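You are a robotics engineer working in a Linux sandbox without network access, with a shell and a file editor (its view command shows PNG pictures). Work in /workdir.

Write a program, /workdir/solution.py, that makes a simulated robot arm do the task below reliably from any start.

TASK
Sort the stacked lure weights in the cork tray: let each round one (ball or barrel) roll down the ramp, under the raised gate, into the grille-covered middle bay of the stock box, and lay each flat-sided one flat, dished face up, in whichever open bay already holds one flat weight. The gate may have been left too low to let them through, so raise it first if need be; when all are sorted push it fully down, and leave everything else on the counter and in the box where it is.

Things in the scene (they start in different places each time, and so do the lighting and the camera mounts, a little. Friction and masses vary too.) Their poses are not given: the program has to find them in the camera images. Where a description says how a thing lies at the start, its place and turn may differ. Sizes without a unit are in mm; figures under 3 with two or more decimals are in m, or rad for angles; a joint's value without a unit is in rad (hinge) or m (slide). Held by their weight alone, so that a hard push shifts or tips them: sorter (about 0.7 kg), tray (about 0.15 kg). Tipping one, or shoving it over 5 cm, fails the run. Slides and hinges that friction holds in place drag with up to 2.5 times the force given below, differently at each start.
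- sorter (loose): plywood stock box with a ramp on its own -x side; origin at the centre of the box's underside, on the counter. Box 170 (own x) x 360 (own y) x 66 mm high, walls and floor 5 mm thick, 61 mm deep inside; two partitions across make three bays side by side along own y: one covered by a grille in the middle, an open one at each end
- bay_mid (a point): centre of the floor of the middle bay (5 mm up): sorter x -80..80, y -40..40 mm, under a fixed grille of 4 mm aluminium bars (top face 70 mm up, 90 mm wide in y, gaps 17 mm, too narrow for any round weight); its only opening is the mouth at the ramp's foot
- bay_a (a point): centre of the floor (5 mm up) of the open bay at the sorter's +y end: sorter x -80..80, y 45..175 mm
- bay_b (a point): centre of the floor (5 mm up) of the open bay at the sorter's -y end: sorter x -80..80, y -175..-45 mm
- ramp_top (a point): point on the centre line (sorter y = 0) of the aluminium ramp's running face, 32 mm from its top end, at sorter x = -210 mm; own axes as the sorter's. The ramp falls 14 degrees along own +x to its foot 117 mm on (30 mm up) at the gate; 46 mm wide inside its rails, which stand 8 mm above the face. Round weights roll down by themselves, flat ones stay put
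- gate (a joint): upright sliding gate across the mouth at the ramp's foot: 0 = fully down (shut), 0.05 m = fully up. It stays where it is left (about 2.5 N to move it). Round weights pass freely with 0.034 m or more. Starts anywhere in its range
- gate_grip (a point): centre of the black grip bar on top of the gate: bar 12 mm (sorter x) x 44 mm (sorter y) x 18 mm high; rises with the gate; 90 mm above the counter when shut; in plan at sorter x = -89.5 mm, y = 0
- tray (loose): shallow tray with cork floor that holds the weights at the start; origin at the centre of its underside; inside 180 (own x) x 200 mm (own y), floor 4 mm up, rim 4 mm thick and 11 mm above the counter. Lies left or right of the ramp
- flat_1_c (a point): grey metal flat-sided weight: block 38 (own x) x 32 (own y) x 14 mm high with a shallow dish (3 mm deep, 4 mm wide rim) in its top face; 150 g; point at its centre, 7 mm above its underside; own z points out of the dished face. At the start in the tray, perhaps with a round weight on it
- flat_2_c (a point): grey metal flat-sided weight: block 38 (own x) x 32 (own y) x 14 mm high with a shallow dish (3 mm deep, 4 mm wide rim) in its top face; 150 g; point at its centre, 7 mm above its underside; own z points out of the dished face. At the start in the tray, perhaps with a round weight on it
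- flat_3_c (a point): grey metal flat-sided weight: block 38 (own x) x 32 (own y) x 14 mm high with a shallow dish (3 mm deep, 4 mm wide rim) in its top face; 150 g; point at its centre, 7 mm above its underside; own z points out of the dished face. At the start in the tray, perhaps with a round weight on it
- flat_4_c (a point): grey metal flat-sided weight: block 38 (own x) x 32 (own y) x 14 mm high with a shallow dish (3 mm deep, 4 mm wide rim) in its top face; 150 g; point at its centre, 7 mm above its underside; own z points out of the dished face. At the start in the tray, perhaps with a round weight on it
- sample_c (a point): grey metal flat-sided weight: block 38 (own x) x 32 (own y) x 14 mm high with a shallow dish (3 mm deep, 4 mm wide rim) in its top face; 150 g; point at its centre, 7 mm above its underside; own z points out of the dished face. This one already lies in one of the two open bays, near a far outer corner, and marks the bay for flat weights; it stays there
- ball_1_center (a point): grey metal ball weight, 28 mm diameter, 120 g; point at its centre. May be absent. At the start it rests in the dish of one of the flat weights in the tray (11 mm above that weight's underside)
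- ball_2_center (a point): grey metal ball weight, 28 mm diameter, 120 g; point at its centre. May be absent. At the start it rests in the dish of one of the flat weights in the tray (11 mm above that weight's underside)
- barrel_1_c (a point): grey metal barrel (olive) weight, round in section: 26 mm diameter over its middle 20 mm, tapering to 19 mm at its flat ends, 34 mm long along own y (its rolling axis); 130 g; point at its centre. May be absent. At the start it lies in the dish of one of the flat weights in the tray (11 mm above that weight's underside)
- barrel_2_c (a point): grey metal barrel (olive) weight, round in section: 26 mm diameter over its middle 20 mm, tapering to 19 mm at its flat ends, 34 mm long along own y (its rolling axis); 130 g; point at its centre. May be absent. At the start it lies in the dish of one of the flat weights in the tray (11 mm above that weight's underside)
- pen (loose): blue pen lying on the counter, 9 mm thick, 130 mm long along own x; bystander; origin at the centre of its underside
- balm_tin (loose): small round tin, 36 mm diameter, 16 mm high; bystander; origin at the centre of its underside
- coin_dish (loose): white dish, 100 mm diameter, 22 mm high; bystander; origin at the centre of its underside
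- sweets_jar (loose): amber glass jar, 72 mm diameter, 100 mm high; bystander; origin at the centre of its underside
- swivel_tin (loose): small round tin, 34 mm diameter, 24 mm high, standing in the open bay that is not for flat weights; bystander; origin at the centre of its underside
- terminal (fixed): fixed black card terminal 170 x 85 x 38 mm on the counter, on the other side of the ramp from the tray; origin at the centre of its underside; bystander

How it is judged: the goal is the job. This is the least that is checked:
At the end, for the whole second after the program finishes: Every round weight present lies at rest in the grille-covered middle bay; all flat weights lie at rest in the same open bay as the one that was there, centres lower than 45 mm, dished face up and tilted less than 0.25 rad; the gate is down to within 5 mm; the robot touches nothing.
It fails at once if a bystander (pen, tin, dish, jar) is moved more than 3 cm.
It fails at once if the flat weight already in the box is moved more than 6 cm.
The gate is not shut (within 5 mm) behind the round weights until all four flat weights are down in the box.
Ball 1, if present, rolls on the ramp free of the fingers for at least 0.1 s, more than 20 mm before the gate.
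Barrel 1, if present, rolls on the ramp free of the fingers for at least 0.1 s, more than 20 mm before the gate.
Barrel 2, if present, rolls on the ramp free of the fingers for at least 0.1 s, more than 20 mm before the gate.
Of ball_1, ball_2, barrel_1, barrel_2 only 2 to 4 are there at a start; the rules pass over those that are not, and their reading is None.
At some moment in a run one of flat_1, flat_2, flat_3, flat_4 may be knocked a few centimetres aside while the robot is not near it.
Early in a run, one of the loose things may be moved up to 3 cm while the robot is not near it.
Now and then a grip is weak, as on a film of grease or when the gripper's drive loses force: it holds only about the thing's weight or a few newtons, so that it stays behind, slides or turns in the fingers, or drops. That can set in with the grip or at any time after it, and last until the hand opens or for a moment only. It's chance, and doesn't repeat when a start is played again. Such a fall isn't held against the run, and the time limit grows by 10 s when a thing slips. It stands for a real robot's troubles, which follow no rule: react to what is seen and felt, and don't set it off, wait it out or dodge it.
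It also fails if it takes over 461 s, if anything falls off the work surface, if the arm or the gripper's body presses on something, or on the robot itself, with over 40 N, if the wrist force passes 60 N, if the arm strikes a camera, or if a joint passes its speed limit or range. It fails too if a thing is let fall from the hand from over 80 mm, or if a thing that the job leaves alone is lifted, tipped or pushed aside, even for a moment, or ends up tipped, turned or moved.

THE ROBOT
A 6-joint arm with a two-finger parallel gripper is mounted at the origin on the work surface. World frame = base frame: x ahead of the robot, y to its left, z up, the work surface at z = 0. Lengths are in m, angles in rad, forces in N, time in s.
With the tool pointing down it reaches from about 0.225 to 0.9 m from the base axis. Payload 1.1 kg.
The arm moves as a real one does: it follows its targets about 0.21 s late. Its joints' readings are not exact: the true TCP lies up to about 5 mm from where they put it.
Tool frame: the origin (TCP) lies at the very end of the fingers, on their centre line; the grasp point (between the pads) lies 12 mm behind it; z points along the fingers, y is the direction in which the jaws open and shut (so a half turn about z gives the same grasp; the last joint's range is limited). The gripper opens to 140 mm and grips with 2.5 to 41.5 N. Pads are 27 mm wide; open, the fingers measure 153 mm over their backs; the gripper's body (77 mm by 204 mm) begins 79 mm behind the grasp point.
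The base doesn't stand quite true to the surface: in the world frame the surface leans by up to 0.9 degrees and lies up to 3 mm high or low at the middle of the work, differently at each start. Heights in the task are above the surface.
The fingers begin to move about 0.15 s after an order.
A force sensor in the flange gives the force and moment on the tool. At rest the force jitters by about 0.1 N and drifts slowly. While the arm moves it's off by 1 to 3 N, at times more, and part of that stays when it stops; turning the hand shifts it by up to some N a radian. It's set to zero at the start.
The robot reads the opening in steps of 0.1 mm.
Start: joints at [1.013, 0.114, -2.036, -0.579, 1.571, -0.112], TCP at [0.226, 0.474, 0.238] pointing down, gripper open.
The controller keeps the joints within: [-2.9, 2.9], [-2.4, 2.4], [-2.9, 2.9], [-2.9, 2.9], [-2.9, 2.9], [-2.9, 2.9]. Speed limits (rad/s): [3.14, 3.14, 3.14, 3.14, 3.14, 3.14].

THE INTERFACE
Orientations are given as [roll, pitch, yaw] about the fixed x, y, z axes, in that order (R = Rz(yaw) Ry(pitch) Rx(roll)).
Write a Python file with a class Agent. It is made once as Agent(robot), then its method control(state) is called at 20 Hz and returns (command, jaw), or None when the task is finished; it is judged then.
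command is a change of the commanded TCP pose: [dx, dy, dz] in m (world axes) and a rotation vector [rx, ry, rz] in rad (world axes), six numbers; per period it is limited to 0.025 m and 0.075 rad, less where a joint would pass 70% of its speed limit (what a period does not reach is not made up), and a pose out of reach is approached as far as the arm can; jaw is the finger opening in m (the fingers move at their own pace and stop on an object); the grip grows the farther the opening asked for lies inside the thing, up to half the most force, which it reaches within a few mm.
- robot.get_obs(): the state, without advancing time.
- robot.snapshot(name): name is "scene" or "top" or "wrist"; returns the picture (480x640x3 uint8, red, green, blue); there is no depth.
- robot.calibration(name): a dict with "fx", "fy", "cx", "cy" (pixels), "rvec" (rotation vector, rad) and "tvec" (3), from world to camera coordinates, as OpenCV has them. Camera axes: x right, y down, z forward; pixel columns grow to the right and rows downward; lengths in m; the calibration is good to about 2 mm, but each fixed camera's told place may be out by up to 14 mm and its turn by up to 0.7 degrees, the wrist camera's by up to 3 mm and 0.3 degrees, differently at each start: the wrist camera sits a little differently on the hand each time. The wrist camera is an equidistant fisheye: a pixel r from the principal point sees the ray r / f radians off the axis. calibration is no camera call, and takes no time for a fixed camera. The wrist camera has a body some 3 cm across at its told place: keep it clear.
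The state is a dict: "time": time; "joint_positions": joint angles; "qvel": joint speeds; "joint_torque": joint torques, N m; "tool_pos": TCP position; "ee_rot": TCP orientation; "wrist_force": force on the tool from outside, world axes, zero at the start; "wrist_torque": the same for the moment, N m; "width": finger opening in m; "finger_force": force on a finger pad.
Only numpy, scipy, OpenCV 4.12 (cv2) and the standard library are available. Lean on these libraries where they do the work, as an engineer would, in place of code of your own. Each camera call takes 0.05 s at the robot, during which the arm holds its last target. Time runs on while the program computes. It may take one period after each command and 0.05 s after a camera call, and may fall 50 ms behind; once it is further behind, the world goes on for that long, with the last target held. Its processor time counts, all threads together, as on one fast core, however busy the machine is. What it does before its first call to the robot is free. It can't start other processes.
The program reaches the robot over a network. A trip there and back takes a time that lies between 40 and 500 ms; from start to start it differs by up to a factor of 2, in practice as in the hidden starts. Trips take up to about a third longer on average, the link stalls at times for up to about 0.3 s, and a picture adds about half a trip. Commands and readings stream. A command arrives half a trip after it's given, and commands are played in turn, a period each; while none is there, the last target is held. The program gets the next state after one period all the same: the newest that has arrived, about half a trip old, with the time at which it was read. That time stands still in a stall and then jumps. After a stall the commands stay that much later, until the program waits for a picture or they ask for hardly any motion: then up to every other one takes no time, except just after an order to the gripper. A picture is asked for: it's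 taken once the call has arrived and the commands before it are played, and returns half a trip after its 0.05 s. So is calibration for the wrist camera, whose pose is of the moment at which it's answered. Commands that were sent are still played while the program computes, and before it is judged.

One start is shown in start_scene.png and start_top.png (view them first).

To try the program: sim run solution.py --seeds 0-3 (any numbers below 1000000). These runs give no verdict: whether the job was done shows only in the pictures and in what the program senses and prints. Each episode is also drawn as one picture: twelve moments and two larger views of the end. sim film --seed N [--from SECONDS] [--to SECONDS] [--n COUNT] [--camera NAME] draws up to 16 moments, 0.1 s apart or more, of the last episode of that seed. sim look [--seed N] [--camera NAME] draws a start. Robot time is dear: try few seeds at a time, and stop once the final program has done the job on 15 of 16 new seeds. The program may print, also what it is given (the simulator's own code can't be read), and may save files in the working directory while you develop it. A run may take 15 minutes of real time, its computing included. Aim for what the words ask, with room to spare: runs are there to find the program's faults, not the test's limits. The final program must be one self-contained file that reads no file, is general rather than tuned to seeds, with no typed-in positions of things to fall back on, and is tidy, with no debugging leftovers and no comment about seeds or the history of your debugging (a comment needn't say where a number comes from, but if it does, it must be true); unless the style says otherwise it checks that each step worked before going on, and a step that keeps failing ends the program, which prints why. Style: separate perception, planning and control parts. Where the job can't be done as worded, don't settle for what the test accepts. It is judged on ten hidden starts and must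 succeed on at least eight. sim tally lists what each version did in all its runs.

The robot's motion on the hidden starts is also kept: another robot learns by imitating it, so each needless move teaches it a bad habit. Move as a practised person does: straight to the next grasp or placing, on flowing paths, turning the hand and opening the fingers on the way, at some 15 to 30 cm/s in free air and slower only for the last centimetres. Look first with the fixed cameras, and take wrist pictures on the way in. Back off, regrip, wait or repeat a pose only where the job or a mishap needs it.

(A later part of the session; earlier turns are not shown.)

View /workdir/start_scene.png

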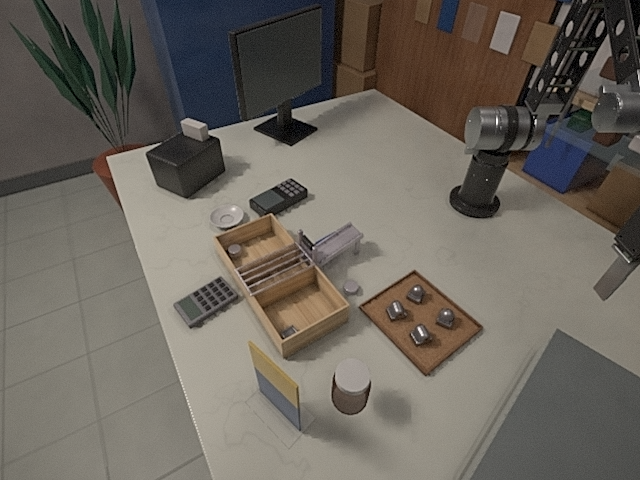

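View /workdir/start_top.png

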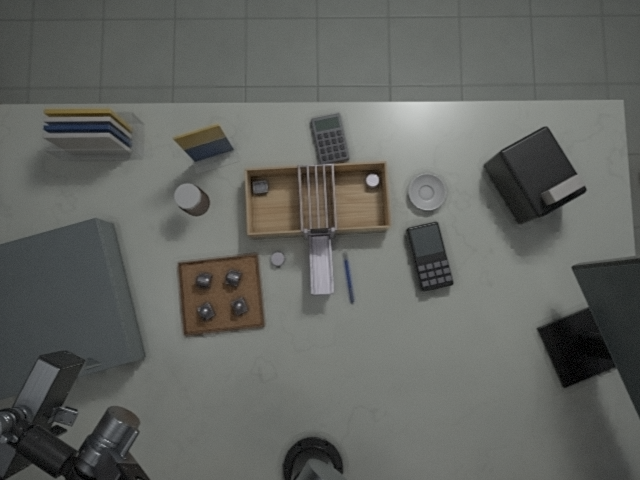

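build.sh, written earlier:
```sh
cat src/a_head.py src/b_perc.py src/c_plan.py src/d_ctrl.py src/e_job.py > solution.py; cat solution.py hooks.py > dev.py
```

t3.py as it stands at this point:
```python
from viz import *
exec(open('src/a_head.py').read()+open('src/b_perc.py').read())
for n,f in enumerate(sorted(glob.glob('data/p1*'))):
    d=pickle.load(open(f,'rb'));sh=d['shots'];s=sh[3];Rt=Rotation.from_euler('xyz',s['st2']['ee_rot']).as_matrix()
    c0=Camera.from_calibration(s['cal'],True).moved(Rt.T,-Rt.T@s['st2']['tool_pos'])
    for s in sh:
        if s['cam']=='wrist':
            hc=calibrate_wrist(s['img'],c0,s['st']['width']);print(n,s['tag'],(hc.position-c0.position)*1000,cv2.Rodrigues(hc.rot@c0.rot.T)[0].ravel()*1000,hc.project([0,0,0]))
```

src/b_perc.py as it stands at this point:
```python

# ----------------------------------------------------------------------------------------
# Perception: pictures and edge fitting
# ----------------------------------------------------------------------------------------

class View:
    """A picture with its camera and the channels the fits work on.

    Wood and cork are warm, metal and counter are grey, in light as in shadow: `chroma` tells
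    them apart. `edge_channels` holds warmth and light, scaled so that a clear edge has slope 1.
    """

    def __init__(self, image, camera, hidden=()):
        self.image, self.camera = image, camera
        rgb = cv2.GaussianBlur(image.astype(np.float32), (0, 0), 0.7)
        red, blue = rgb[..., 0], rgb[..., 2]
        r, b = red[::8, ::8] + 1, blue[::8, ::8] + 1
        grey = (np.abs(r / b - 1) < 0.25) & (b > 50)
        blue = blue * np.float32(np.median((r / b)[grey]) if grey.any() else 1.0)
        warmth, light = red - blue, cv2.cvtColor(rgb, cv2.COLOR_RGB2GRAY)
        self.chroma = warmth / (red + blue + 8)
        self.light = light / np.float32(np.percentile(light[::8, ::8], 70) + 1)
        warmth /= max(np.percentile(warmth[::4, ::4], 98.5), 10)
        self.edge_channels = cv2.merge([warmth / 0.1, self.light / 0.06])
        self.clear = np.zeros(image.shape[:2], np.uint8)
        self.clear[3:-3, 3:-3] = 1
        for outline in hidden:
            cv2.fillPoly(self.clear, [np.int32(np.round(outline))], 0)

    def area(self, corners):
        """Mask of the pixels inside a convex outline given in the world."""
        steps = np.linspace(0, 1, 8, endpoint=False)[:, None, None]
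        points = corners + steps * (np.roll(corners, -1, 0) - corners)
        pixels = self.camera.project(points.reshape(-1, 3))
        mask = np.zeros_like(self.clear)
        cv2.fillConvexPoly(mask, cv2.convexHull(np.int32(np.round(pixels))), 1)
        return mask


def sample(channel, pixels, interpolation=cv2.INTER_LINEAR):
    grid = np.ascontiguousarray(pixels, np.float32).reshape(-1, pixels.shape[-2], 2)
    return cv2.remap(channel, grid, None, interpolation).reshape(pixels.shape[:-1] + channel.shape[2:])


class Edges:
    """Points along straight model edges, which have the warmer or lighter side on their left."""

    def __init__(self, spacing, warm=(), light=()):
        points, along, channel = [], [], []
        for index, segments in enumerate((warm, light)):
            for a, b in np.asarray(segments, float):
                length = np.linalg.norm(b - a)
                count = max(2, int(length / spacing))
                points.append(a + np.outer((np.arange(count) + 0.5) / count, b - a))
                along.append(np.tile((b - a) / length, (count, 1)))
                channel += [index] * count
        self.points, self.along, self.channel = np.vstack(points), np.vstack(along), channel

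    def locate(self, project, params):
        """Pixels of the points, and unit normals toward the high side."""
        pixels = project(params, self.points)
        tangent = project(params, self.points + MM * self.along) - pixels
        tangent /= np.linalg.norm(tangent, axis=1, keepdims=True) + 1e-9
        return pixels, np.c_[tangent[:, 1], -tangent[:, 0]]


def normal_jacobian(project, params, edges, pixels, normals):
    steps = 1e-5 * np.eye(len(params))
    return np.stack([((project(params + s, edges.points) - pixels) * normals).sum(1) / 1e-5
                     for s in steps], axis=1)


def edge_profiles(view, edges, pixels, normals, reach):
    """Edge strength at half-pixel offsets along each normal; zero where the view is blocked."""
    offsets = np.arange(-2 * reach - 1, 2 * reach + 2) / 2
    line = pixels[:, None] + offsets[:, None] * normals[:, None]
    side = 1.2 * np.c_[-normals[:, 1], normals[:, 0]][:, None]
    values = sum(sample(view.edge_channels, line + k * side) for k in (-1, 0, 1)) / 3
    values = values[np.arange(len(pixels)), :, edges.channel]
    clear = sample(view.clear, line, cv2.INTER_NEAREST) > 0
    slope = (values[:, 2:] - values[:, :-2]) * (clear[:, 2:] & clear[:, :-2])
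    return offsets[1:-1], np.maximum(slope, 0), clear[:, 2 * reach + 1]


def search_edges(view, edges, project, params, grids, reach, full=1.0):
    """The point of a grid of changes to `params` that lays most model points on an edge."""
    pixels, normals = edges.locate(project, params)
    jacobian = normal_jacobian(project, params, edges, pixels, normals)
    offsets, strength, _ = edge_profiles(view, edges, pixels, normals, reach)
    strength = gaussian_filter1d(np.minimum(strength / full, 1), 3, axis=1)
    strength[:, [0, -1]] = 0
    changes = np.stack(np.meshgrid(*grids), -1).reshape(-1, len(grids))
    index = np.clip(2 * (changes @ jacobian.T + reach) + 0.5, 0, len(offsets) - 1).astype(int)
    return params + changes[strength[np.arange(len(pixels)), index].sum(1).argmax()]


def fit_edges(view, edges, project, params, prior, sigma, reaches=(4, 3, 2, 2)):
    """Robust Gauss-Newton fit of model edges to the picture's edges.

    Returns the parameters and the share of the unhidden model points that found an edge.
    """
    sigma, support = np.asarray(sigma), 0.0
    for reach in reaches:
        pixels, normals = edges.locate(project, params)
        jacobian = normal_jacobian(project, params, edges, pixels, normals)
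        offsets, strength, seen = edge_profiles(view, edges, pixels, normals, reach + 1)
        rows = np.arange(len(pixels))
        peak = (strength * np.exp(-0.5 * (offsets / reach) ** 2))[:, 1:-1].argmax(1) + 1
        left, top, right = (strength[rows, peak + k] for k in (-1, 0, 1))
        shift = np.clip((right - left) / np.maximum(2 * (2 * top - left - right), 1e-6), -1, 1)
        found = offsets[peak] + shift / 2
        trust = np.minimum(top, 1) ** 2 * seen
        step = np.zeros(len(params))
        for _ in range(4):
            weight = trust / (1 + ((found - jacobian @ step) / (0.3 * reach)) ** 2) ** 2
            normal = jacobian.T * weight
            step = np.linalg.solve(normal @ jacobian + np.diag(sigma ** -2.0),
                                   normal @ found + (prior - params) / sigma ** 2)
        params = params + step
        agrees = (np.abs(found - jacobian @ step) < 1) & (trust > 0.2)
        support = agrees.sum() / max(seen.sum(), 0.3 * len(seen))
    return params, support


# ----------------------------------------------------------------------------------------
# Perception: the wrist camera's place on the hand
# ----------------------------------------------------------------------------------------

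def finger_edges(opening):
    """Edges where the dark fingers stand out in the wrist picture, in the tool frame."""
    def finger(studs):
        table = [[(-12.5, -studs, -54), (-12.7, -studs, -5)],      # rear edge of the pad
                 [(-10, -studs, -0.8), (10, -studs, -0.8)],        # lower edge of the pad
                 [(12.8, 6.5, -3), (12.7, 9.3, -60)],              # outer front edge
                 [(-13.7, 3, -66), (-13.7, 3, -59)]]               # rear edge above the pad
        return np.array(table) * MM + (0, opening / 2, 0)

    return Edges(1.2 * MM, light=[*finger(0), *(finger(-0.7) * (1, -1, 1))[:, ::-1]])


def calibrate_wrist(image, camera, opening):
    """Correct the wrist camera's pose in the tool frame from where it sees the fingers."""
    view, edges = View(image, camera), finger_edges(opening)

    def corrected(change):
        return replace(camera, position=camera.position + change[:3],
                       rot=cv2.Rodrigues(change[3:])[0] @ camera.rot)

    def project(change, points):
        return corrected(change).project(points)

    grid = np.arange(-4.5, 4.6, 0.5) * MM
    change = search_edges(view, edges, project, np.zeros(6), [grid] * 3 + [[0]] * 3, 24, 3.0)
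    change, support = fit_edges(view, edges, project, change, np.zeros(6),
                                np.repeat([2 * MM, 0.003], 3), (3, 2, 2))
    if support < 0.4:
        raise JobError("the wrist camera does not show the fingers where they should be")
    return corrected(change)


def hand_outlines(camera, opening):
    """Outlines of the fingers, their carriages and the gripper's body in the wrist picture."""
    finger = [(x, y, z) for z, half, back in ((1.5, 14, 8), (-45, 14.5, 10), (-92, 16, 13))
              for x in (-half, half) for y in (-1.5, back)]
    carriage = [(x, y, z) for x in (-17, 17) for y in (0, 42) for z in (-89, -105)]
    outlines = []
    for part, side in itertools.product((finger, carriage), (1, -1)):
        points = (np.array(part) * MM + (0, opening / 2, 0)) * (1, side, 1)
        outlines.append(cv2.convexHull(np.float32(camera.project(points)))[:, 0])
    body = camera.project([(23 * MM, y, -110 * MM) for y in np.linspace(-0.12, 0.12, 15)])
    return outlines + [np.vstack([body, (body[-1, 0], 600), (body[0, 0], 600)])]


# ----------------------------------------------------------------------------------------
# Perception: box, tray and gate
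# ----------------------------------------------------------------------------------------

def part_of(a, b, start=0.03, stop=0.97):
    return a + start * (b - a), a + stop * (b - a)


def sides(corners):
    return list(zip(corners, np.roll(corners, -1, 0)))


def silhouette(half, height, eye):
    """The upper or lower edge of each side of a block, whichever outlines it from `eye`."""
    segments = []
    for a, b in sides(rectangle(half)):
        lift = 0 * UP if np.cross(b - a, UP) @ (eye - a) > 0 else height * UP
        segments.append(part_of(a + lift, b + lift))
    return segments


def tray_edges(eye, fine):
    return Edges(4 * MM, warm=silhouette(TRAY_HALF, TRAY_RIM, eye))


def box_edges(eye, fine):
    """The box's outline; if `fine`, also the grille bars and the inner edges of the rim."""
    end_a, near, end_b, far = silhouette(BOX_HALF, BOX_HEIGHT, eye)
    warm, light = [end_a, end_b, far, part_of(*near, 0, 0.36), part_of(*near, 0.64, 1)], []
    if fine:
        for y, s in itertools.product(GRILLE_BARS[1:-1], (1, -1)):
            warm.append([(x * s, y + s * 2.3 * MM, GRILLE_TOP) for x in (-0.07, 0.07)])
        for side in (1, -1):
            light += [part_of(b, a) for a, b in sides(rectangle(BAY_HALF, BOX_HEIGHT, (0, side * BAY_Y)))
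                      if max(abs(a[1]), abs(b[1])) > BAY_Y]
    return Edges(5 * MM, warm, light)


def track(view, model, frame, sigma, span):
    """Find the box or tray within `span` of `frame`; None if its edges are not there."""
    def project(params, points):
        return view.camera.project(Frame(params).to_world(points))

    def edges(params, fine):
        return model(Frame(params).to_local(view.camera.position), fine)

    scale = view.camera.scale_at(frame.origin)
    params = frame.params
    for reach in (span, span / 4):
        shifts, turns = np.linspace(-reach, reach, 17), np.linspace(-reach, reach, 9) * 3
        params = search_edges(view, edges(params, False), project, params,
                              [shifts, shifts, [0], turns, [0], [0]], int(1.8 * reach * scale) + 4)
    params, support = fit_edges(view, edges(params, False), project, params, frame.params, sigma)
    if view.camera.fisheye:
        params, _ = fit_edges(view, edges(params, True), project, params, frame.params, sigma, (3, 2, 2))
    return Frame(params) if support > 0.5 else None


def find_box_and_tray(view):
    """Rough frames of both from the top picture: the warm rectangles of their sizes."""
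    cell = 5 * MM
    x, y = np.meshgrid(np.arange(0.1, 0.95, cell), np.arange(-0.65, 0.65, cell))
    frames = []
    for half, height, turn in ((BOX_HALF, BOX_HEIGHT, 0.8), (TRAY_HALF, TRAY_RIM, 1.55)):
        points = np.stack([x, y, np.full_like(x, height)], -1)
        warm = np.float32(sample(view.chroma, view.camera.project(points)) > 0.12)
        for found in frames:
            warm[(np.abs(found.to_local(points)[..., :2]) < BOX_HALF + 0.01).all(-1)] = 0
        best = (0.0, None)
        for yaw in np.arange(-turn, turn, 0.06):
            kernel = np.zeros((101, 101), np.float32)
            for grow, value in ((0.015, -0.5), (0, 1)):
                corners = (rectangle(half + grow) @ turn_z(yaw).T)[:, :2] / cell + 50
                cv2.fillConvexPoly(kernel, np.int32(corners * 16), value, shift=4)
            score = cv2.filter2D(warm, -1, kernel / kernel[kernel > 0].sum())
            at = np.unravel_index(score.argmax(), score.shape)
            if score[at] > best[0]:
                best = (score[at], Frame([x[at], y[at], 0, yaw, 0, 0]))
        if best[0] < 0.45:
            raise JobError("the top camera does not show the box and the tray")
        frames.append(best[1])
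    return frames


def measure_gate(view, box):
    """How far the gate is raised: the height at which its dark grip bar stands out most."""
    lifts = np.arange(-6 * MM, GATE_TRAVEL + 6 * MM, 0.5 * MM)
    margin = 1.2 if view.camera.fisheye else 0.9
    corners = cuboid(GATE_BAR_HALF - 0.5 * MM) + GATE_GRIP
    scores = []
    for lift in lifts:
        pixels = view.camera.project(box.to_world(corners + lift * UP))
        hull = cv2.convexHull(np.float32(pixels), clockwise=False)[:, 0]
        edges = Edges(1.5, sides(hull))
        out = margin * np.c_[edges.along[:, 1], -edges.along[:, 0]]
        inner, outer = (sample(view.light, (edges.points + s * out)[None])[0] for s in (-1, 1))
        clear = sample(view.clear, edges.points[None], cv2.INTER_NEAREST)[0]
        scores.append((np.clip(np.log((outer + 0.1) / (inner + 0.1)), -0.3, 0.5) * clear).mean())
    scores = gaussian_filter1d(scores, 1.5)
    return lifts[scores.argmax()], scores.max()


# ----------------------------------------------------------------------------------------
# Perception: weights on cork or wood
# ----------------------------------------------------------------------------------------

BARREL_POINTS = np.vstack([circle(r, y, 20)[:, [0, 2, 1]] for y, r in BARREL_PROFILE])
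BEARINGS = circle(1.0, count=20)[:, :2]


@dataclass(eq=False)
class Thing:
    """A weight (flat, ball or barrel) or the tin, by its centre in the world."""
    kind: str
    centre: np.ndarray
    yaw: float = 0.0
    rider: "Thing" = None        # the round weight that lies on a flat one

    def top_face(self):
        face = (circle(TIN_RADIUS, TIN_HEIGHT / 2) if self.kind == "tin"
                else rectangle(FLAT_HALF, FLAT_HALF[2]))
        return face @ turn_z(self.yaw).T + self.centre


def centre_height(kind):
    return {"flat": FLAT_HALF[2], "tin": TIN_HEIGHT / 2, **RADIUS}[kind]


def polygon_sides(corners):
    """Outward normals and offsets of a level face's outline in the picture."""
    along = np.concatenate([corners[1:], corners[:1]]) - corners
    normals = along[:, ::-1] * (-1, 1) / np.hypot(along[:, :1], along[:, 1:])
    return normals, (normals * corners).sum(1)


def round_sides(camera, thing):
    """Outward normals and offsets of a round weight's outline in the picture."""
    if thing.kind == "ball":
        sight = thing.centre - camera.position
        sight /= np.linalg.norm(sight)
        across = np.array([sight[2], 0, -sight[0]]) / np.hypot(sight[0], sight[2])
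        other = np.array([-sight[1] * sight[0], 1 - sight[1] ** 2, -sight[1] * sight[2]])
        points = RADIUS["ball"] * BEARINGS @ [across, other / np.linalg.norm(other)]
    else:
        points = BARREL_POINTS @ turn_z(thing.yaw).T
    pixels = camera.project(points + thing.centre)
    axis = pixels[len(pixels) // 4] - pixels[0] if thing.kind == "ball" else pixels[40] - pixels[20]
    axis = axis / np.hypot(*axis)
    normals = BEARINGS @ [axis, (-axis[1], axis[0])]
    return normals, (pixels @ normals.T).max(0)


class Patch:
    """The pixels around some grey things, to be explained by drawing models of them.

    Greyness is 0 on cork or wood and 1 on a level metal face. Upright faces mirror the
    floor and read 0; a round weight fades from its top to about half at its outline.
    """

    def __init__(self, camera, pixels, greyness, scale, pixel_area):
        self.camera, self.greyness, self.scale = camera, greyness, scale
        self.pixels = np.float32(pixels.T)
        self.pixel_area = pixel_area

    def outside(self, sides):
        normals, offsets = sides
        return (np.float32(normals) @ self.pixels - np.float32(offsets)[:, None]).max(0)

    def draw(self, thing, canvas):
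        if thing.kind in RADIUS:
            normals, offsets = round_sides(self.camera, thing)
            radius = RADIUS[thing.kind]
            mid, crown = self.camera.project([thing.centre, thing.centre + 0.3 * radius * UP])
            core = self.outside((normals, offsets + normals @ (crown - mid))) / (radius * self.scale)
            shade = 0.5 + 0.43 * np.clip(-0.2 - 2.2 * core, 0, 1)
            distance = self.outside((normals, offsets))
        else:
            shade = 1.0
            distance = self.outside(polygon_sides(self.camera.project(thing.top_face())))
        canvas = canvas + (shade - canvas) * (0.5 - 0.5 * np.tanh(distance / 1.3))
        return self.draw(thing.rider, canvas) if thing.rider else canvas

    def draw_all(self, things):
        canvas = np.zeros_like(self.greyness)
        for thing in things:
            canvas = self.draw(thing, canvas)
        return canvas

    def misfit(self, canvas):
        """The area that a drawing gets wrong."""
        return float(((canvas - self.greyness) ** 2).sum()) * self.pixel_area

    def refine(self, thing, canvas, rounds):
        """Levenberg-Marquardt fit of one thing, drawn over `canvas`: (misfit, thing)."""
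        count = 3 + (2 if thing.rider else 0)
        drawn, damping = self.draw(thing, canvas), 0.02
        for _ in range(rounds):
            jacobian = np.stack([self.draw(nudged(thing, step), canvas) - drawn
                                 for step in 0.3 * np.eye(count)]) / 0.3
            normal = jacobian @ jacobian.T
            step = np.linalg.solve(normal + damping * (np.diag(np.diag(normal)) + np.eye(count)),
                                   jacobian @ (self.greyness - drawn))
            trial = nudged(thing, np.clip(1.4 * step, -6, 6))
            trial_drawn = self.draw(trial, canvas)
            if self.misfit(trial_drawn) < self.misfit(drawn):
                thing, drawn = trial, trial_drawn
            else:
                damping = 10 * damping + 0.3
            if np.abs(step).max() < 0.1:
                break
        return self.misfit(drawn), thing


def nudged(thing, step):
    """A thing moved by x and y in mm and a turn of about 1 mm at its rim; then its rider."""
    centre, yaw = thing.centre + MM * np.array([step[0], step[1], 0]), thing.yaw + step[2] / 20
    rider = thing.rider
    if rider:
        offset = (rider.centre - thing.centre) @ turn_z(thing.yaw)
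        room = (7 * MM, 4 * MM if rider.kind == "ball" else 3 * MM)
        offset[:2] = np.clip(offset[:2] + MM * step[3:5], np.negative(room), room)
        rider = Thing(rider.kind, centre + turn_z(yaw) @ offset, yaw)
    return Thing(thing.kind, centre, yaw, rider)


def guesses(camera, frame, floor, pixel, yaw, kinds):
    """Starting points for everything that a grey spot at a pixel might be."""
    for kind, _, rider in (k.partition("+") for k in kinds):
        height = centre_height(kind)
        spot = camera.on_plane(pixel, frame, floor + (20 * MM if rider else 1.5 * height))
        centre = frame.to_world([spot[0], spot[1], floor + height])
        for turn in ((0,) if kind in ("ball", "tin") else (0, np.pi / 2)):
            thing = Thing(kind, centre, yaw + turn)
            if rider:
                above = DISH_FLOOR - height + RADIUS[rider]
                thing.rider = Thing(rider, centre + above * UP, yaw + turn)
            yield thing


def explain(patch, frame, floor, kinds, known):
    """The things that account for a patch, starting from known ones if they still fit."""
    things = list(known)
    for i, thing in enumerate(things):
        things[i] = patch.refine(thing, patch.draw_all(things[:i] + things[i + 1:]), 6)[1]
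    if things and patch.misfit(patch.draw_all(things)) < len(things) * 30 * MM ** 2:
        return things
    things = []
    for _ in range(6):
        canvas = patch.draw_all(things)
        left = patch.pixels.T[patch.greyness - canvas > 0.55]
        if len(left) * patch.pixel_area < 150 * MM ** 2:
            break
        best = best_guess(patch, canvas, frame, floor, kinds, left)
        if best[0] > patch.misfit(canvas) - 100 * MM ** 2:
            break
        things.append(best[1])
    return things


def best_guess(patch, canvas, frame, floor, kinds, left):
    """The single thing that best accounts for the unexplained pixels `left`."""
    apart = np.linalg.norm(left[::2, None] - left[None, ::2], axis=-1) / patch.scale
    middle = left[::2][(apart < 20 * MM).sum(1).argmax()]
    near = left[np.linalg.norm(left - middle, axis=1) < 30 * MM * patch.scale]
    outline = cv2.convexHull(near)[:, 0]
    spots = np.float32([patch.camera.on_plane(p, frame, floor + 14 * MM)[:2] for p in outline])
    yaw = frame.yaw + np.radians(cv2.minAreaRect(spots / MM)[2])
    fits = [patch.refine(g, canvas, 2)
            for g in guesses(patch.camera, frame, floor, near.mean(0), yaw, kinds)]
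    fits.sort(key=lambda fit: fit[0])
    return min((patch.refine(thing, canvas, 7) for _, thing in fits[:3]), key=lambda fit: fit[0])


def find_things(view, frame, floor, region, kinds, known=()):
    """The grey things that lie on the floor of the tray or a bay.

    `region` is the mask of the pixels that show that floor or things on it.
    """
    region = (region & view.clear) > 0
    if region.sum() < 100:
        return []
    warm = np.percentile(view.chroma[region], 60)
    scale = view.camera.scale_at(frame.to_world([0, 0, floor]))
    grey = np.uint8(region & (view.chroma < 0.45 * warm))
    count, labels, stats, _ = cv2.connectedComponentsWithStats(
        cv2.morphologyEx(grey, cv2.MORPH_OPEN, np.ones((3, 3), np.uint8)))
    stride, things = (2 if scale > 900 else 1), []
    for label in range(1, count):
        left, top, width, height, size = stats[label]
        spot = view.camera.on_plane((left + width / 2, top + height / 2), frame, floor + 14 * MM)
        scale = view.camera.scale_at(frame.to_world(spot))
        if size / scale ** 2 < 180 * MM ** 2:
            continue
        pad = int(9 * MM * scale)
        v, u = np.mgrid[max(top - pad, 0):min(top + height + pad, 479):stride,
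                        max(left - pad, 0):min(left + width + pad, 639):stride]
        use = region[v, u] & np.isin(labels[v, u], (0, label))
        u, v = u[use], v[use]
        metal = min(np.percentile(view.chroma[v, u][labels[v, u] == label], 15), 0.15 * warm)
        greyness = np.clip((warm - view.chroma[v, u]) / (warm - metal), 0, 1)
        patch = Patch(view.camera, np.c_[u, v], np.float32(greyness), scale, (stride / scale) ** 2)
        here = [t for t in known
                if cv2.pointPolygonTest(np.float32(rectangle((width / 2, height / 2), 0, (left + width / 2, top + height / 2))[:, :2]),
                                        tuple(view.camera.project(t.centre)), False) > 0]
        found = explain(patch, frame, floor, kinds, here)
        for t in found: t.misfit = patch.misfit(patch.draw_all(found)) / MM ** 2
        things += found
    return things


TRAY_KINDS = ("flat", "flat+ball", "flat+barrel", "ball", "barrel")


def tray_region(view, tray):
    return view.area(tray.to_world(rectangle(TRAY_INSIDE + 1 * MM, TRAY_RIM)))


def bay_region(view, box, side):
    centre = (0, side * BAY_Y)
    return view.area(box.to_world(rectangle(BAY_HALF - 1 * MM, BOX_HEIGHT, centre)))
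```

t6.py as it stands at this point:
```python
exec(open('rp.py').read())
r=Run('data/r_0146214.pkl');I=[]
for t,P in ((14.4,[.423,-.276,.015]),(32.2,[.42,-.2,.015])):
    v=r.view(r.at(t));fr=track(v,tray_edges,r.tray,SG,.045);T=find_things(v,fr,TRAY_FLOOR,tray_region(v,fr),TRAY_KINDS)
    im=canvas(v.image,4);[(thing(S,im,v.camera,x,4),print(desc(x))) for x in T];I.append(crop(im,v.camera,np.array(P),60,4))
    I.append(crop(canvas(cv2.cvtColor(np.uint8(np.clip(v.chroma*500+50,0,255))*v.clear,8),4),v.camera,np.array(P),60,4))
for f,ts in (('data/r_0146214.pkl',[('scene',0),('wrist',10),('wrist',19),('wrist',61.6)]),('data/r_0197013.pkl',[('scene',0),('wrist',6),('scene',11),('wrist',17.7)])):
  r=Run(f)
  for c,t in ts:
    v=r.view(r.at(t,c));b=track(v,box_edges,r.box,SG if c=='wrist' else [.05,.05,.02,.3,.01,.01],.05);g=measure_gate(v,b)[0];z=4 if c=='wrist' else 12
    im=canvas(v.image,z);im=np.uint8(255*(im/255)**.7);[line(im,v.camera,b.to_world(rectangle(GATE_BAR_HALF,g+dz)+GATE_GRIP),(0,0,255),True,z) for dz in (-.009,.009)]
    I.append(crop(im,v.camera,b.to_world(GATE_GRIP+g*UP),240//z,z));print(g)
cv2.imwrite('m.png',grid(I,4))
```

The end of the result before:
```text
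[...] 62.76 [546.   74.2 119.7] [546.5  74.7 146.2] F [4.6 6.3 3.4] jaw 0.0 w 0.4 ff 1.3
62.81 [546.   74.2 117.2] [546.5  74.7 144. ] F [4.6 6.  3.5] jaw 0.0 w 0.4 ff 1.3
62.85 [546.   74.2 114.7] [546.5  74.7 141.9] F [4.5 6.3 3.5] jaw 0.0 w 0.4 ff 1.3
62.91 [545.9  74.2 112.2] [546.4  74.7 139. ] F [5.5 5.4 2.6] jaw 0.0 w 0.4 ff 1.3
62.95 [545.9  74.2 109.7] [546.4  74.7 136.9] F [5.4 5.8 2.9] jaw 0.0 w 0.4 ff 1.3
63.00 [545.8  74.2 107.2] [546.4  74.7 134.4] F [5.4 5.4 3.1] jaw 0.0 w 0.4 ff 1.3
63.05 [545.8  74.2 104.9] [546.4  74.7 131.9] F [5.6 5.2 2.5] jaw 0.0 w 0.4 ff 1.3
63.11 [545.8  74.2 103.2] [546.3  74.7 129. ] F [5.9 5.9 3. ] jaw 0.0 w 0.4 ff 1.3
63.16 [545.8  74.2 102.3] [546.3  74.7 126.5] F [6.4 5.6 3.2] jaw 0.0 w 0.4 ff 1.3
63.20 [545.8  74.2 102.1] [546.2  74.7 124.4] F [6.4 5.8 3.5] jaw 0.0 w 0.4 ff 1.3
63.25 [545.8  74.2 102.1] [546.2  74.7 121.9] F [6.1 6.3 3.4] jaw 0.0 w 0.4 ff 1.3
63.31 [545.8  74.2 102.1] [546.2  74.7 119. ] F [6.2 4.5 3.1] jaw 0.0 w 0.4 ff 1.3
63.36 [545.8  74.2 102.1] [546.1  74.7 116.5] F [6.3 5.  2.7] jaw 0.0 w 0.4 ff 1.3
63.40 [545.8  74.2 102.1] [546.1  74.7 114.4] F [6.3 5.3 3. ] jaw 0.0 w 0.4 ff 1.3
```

```bash
cd /workdir; python3 - <<'E'
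s=open('src/b_perc.py').read()
s=s.replace("""        self.chroma = warmth / (red + blue + 8)
""","""        total = red + blue + 8
        warm = warmth[::4, ::4] > 0.12 * total[::4, ::4]
        glare = np.percentile(total[::4, ::4][warm], 80) if warm.any() else 255
        self.chroma = warmth / np.minimum(total, np.float32(glare))
""")
s=s.replace("""        greyness = np.clip((warm - view.chroma[v, u]) / (warm - metal), 0, 1)""","""        greyness = np.clip(((warm - view.chroma[v, u]) / (warm - max(metal, -0.1 * warm)) - 0.15) / 0.7, 0, 1)""")
s=s.replace("shade = 0.5 + 0.43 * np.clip","shade = 0.5 + 0.5 * np.clip")
s=s.replace("""    if view.camera.fisheye:
        params, _ = fit_edges(view, edges(params, True), project, params, frame.params, sigma, (3, 2, 2))
""","""    params, _ = fit_edges(view, edges(params, True), project, params, frame.params, sigma, (2, 2, 2))
""")
a=s.index('def measure_gate');b=s.index('# ---',a)
s=s[:a]+'''def measure_gate(view, box):
    """How far the gate is raised: the height at which its dark grip bar stands out most."""
    rounding = 2.5 * MM
    scale = view.camera.scale_at(box.to_world(GATE_GRIP))
    corners = cuboid(GATE_BAR_HALF - rounding) + GATE_GRIP
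    slack = np.array(list(itertools.product((-1, -0.5, 0, 0.5, 1), repeat=2))) * max(0.7, MM * scale)
    lifts, scores = np.arange(-3 * MM, GATE_TRAVEL + 3 * MM, MM), []
    for lift in lifts:
        pixels = view.camera.project(box.to_world(corners + lift * UP))
        grown = (pixels[:, None] + rounding * scale * BEARINGS[::2]).reshape(-1, 2)
        points, out = outline_points(grown, 60)
        points = points + slack[:, None]
        inner, outer = (sample(view.light, points + s * out) for s in (-1.2, 1.2))
        contrast = np.clip(np.log((outer + 0.1) / (inner + 0.1)), -0.2, 0.4)
        scores.append(((contrast * sample(view.clear, points, cv2.INTER_NEAREST)).mean(1)
                       * (1 - 0.08 * (slack ** 2).sum(1) / slack.max() ** 2)).max())
    scores = gaussian_filter1d(scores, 1)
    return lifts[scores.argmax()], scores.max()


'''+s[b:]
s=s.replace('''class Edges:''','''def outline_points(pixels, count):
    """Evenly spaced points on the convex hull of pixels, and the outward normals there."""
    hull = cv2.convexHull(np.float32(pixels))[:, 0]
    hull = np.vstack([hull, hull[:1]])
    along = np.diff(hull, axis=0)
    length = np.r_[0, np.cumsum(np.hypot(*along.T))]
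    s = (np.arange(count) + 0.5) / count * length[-1]
    along = along[np.searchsorted(length, s) - 1]
    points = np.c_[np.interp(s, length, hull[:, 0]), np.interp(s, length, hull[:, 1])]
    return points, along[:, ::-1] * (1, -1) / np.hypot(*along.T)[:, None]


class Edges:''')
open('src/b_perc.py','w').write(s)
E
sh build.sh; python3 t6.py; cat > t7.py <<'E'
exec(open('rp.py').read())
for f in sorted(glob.glob('data/p1*')):
    d=pickle.load(open(f,'rb'));sh=d['shots'];v=View(sh[0]['img'],Camera.from_calibration(sh[0]['cal']));b,t=find_box_and_tray(v)
    for i in (1,5,10):
        v=View(sh[i]['img'],Camera.from_calibration(sh[i]['cal']));bb=track(v,box_edges,b,[.05,.05,.02,.3,.01,.01],.05);print(f,measure_gate(v,bb),bb.params*1000)
E
python3 t7.py
```

View /workdir/m.png

```text
flat [ 506.04 -277.22   12.76] yaw 15.0  mis 32
flat [ 497.74 -193.58   13.  ] yaw 2.7  mis 24
flat+barrel [ 427.17 -276.14   13.3 ] yaw 32.7 [-2.52 -5.18 17.  ] mis 123
barrel [ 422.83 -196.41   19.44] yaw 88.4  mis 20
flat [ 506.32 -276.71   12.75] yaw 14.9  mis 23
flat [ 497.68 -193.37   13.03] yaw 2.9  mis 24
flat+barrel [ 427.59 -201.39   13.87] yaw 176.0 [-6.66  2.21 17.  ] mis 109
0.053
0.051
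0.052
0.048
0.016
0.007
0.049999999999999996
0.045
data/p1_21937.pkl (np.float64(0.048), np.float64(0.3849093268984664)) [676.43  -4.63 -19.7   65.71  -6.54  -1.05]
data/p1_21937.pkl (np.float64(0.046), np.float64(0.39690598816699985)) [676.65  -2.27 -16.59  65.19   1.43   3.87]
data/p1_21937.pkl (np.float64(0.047), np.float64(0.3891944016949701)) [676.64  -2.88 -17.24  65.82  -1.53   1.96]
data/p1_264565.pkl (np.float64(0.043), np.float64(0.37217242957284247)) [621.84 -35.16  -2.82 -65.98   0.17   3.52]
data/p1_264565.pkl (np.float64(0.043), np.float64(0.3638440268732551)) [622.48 -34.19  -2.07 -66.42   4.14   2.72]
data/p1_264565.pkl (np.float64(0.043), np.float64(0.37043533644537147)) [621.58 -35.58  -3.3  -64.93  -0.58   3.64]
```

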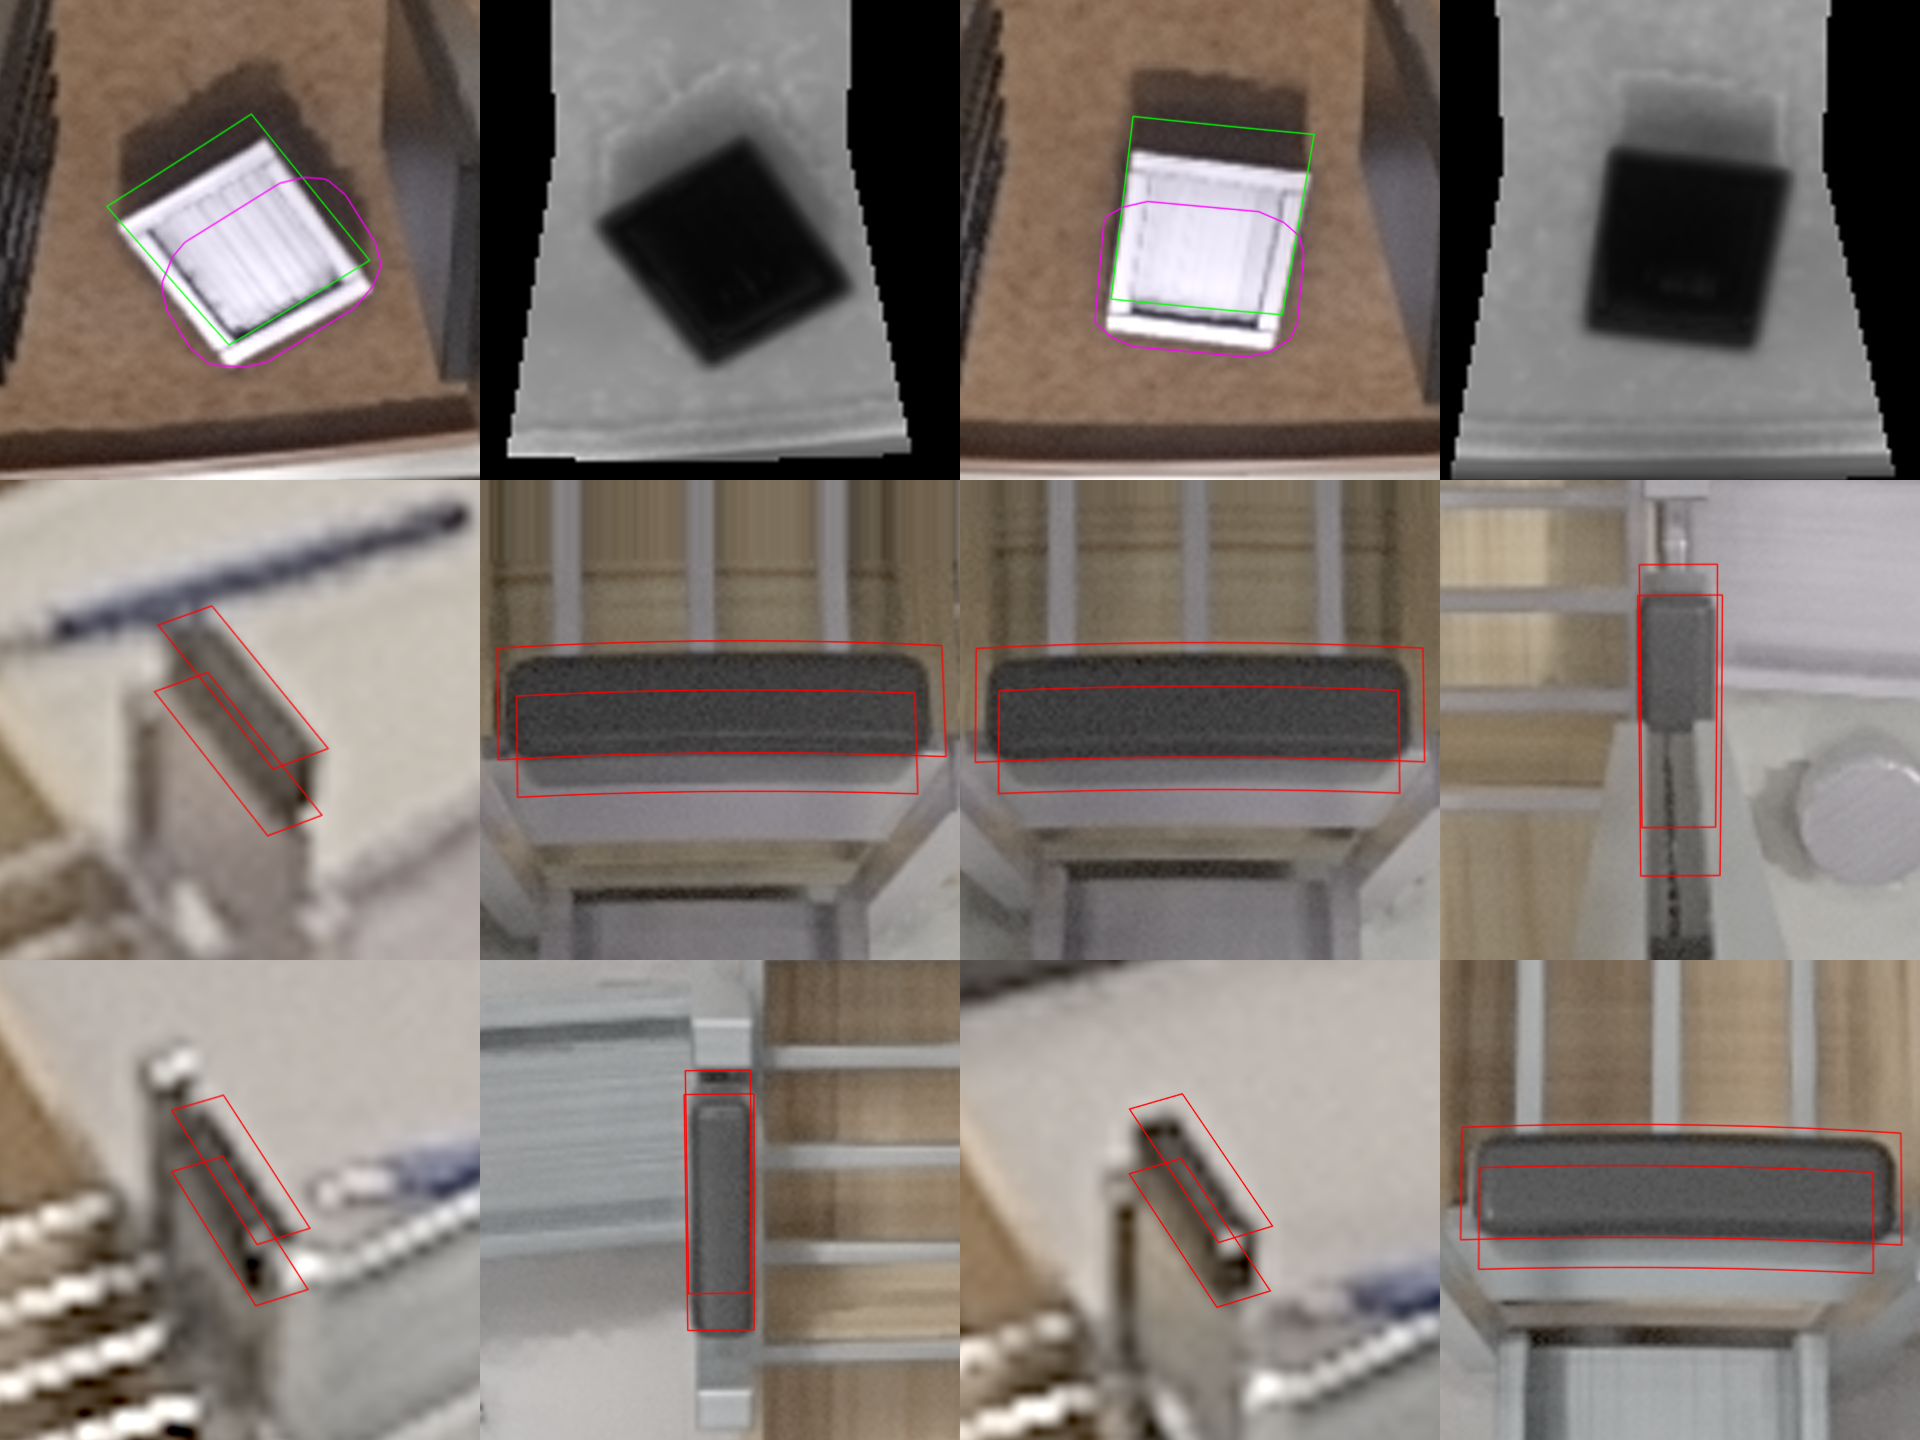

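```bash
cd /workdir; cat > t8.py <<'E'
exec(open('rp.py').read())
I=[]
def pim(p,val):
    u,v=np.int32(p.pixels);im=np.full((480,640),60,'u1');im[v,u]=np.uint8(np.clip(val,0,1)*255);st=2 if p.pixel_area*p.scale**2>2 else 1
    return cv2.resize(im[v.min():v.max()+1:st,u.min():u.max()+1:st],(240,240),interpolation=0)
_bg=best_guess
def best_guess(patch,canvas,frame,floor,kinds,left):
    row=[pim(patch,patch.greyness)]
    for k in kinds[:3]:
        m,t=_bg(patch,canvas,frame,floor,(k,),left);print('   ',k,round(m/MM**2),end='');row.append(pim(patch,patch.draw(t,canvas)))
    print();I.append(np.hstack(row))
    return _bg(patch,canvas,frame,floor,kinds,left)
r=Run('data/r_0146214.pkl')
for t in (14.4,5.7):
    v=r.view(r.at(t));fr=track(v,tray_edges,r.tray,SG,.045);T=find_things(v,fr,TRAY_FLOOR,tray_region(v,fr),TRAY_KINDS);[print(desc(x)) for x in T]
cv2.imwrite('m.png',grid(I,2))
E
python3 t8.py
```

View /workdir/m.png

```text
    flat 32    flat+ball 49    flat+barrel 78
    flat 24    flat+ball 76    flat+barrel 107
    flat 168    flat+ball 174    flat+barrel 123
    flat 3    flat+ball 21    flat+barrel 19
flat [ 506.04 -277.22   12.76] yaw 15.0  mis 32
flat [ 497.74 -193.58   13.  ] yaw 2.7  mis 24
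flat+barrel [ 427.17 -276.14   13.3 ] yaw 32.7 [-2.52 -5.18 17.  ] mis 123
barrel [ 422.83 -196.41   19.44] yaw 88.4  mis 20
    flat 18    flat+ball 69    flat+barrel 72
    flat 25    flat+ball 30    flat+barrel 70
    flat 58    flat+ball 93    flat+barrel 46
    flat 32    flat+ball 89    flat+barrel 80
flat [ 497.54 -193.08   12.64] yaw 2.7  mis 18
flat [ 506.   -276.46   12.51] yaw 15.0  mis 25
flat+barrel [ 420.99 -200.72   13.65] yaw 174.6 [-3.23  0.34 17.  ] mis 46
flat [ 422.85 -276.49   13.63] yaw 29.5  mis 32
```

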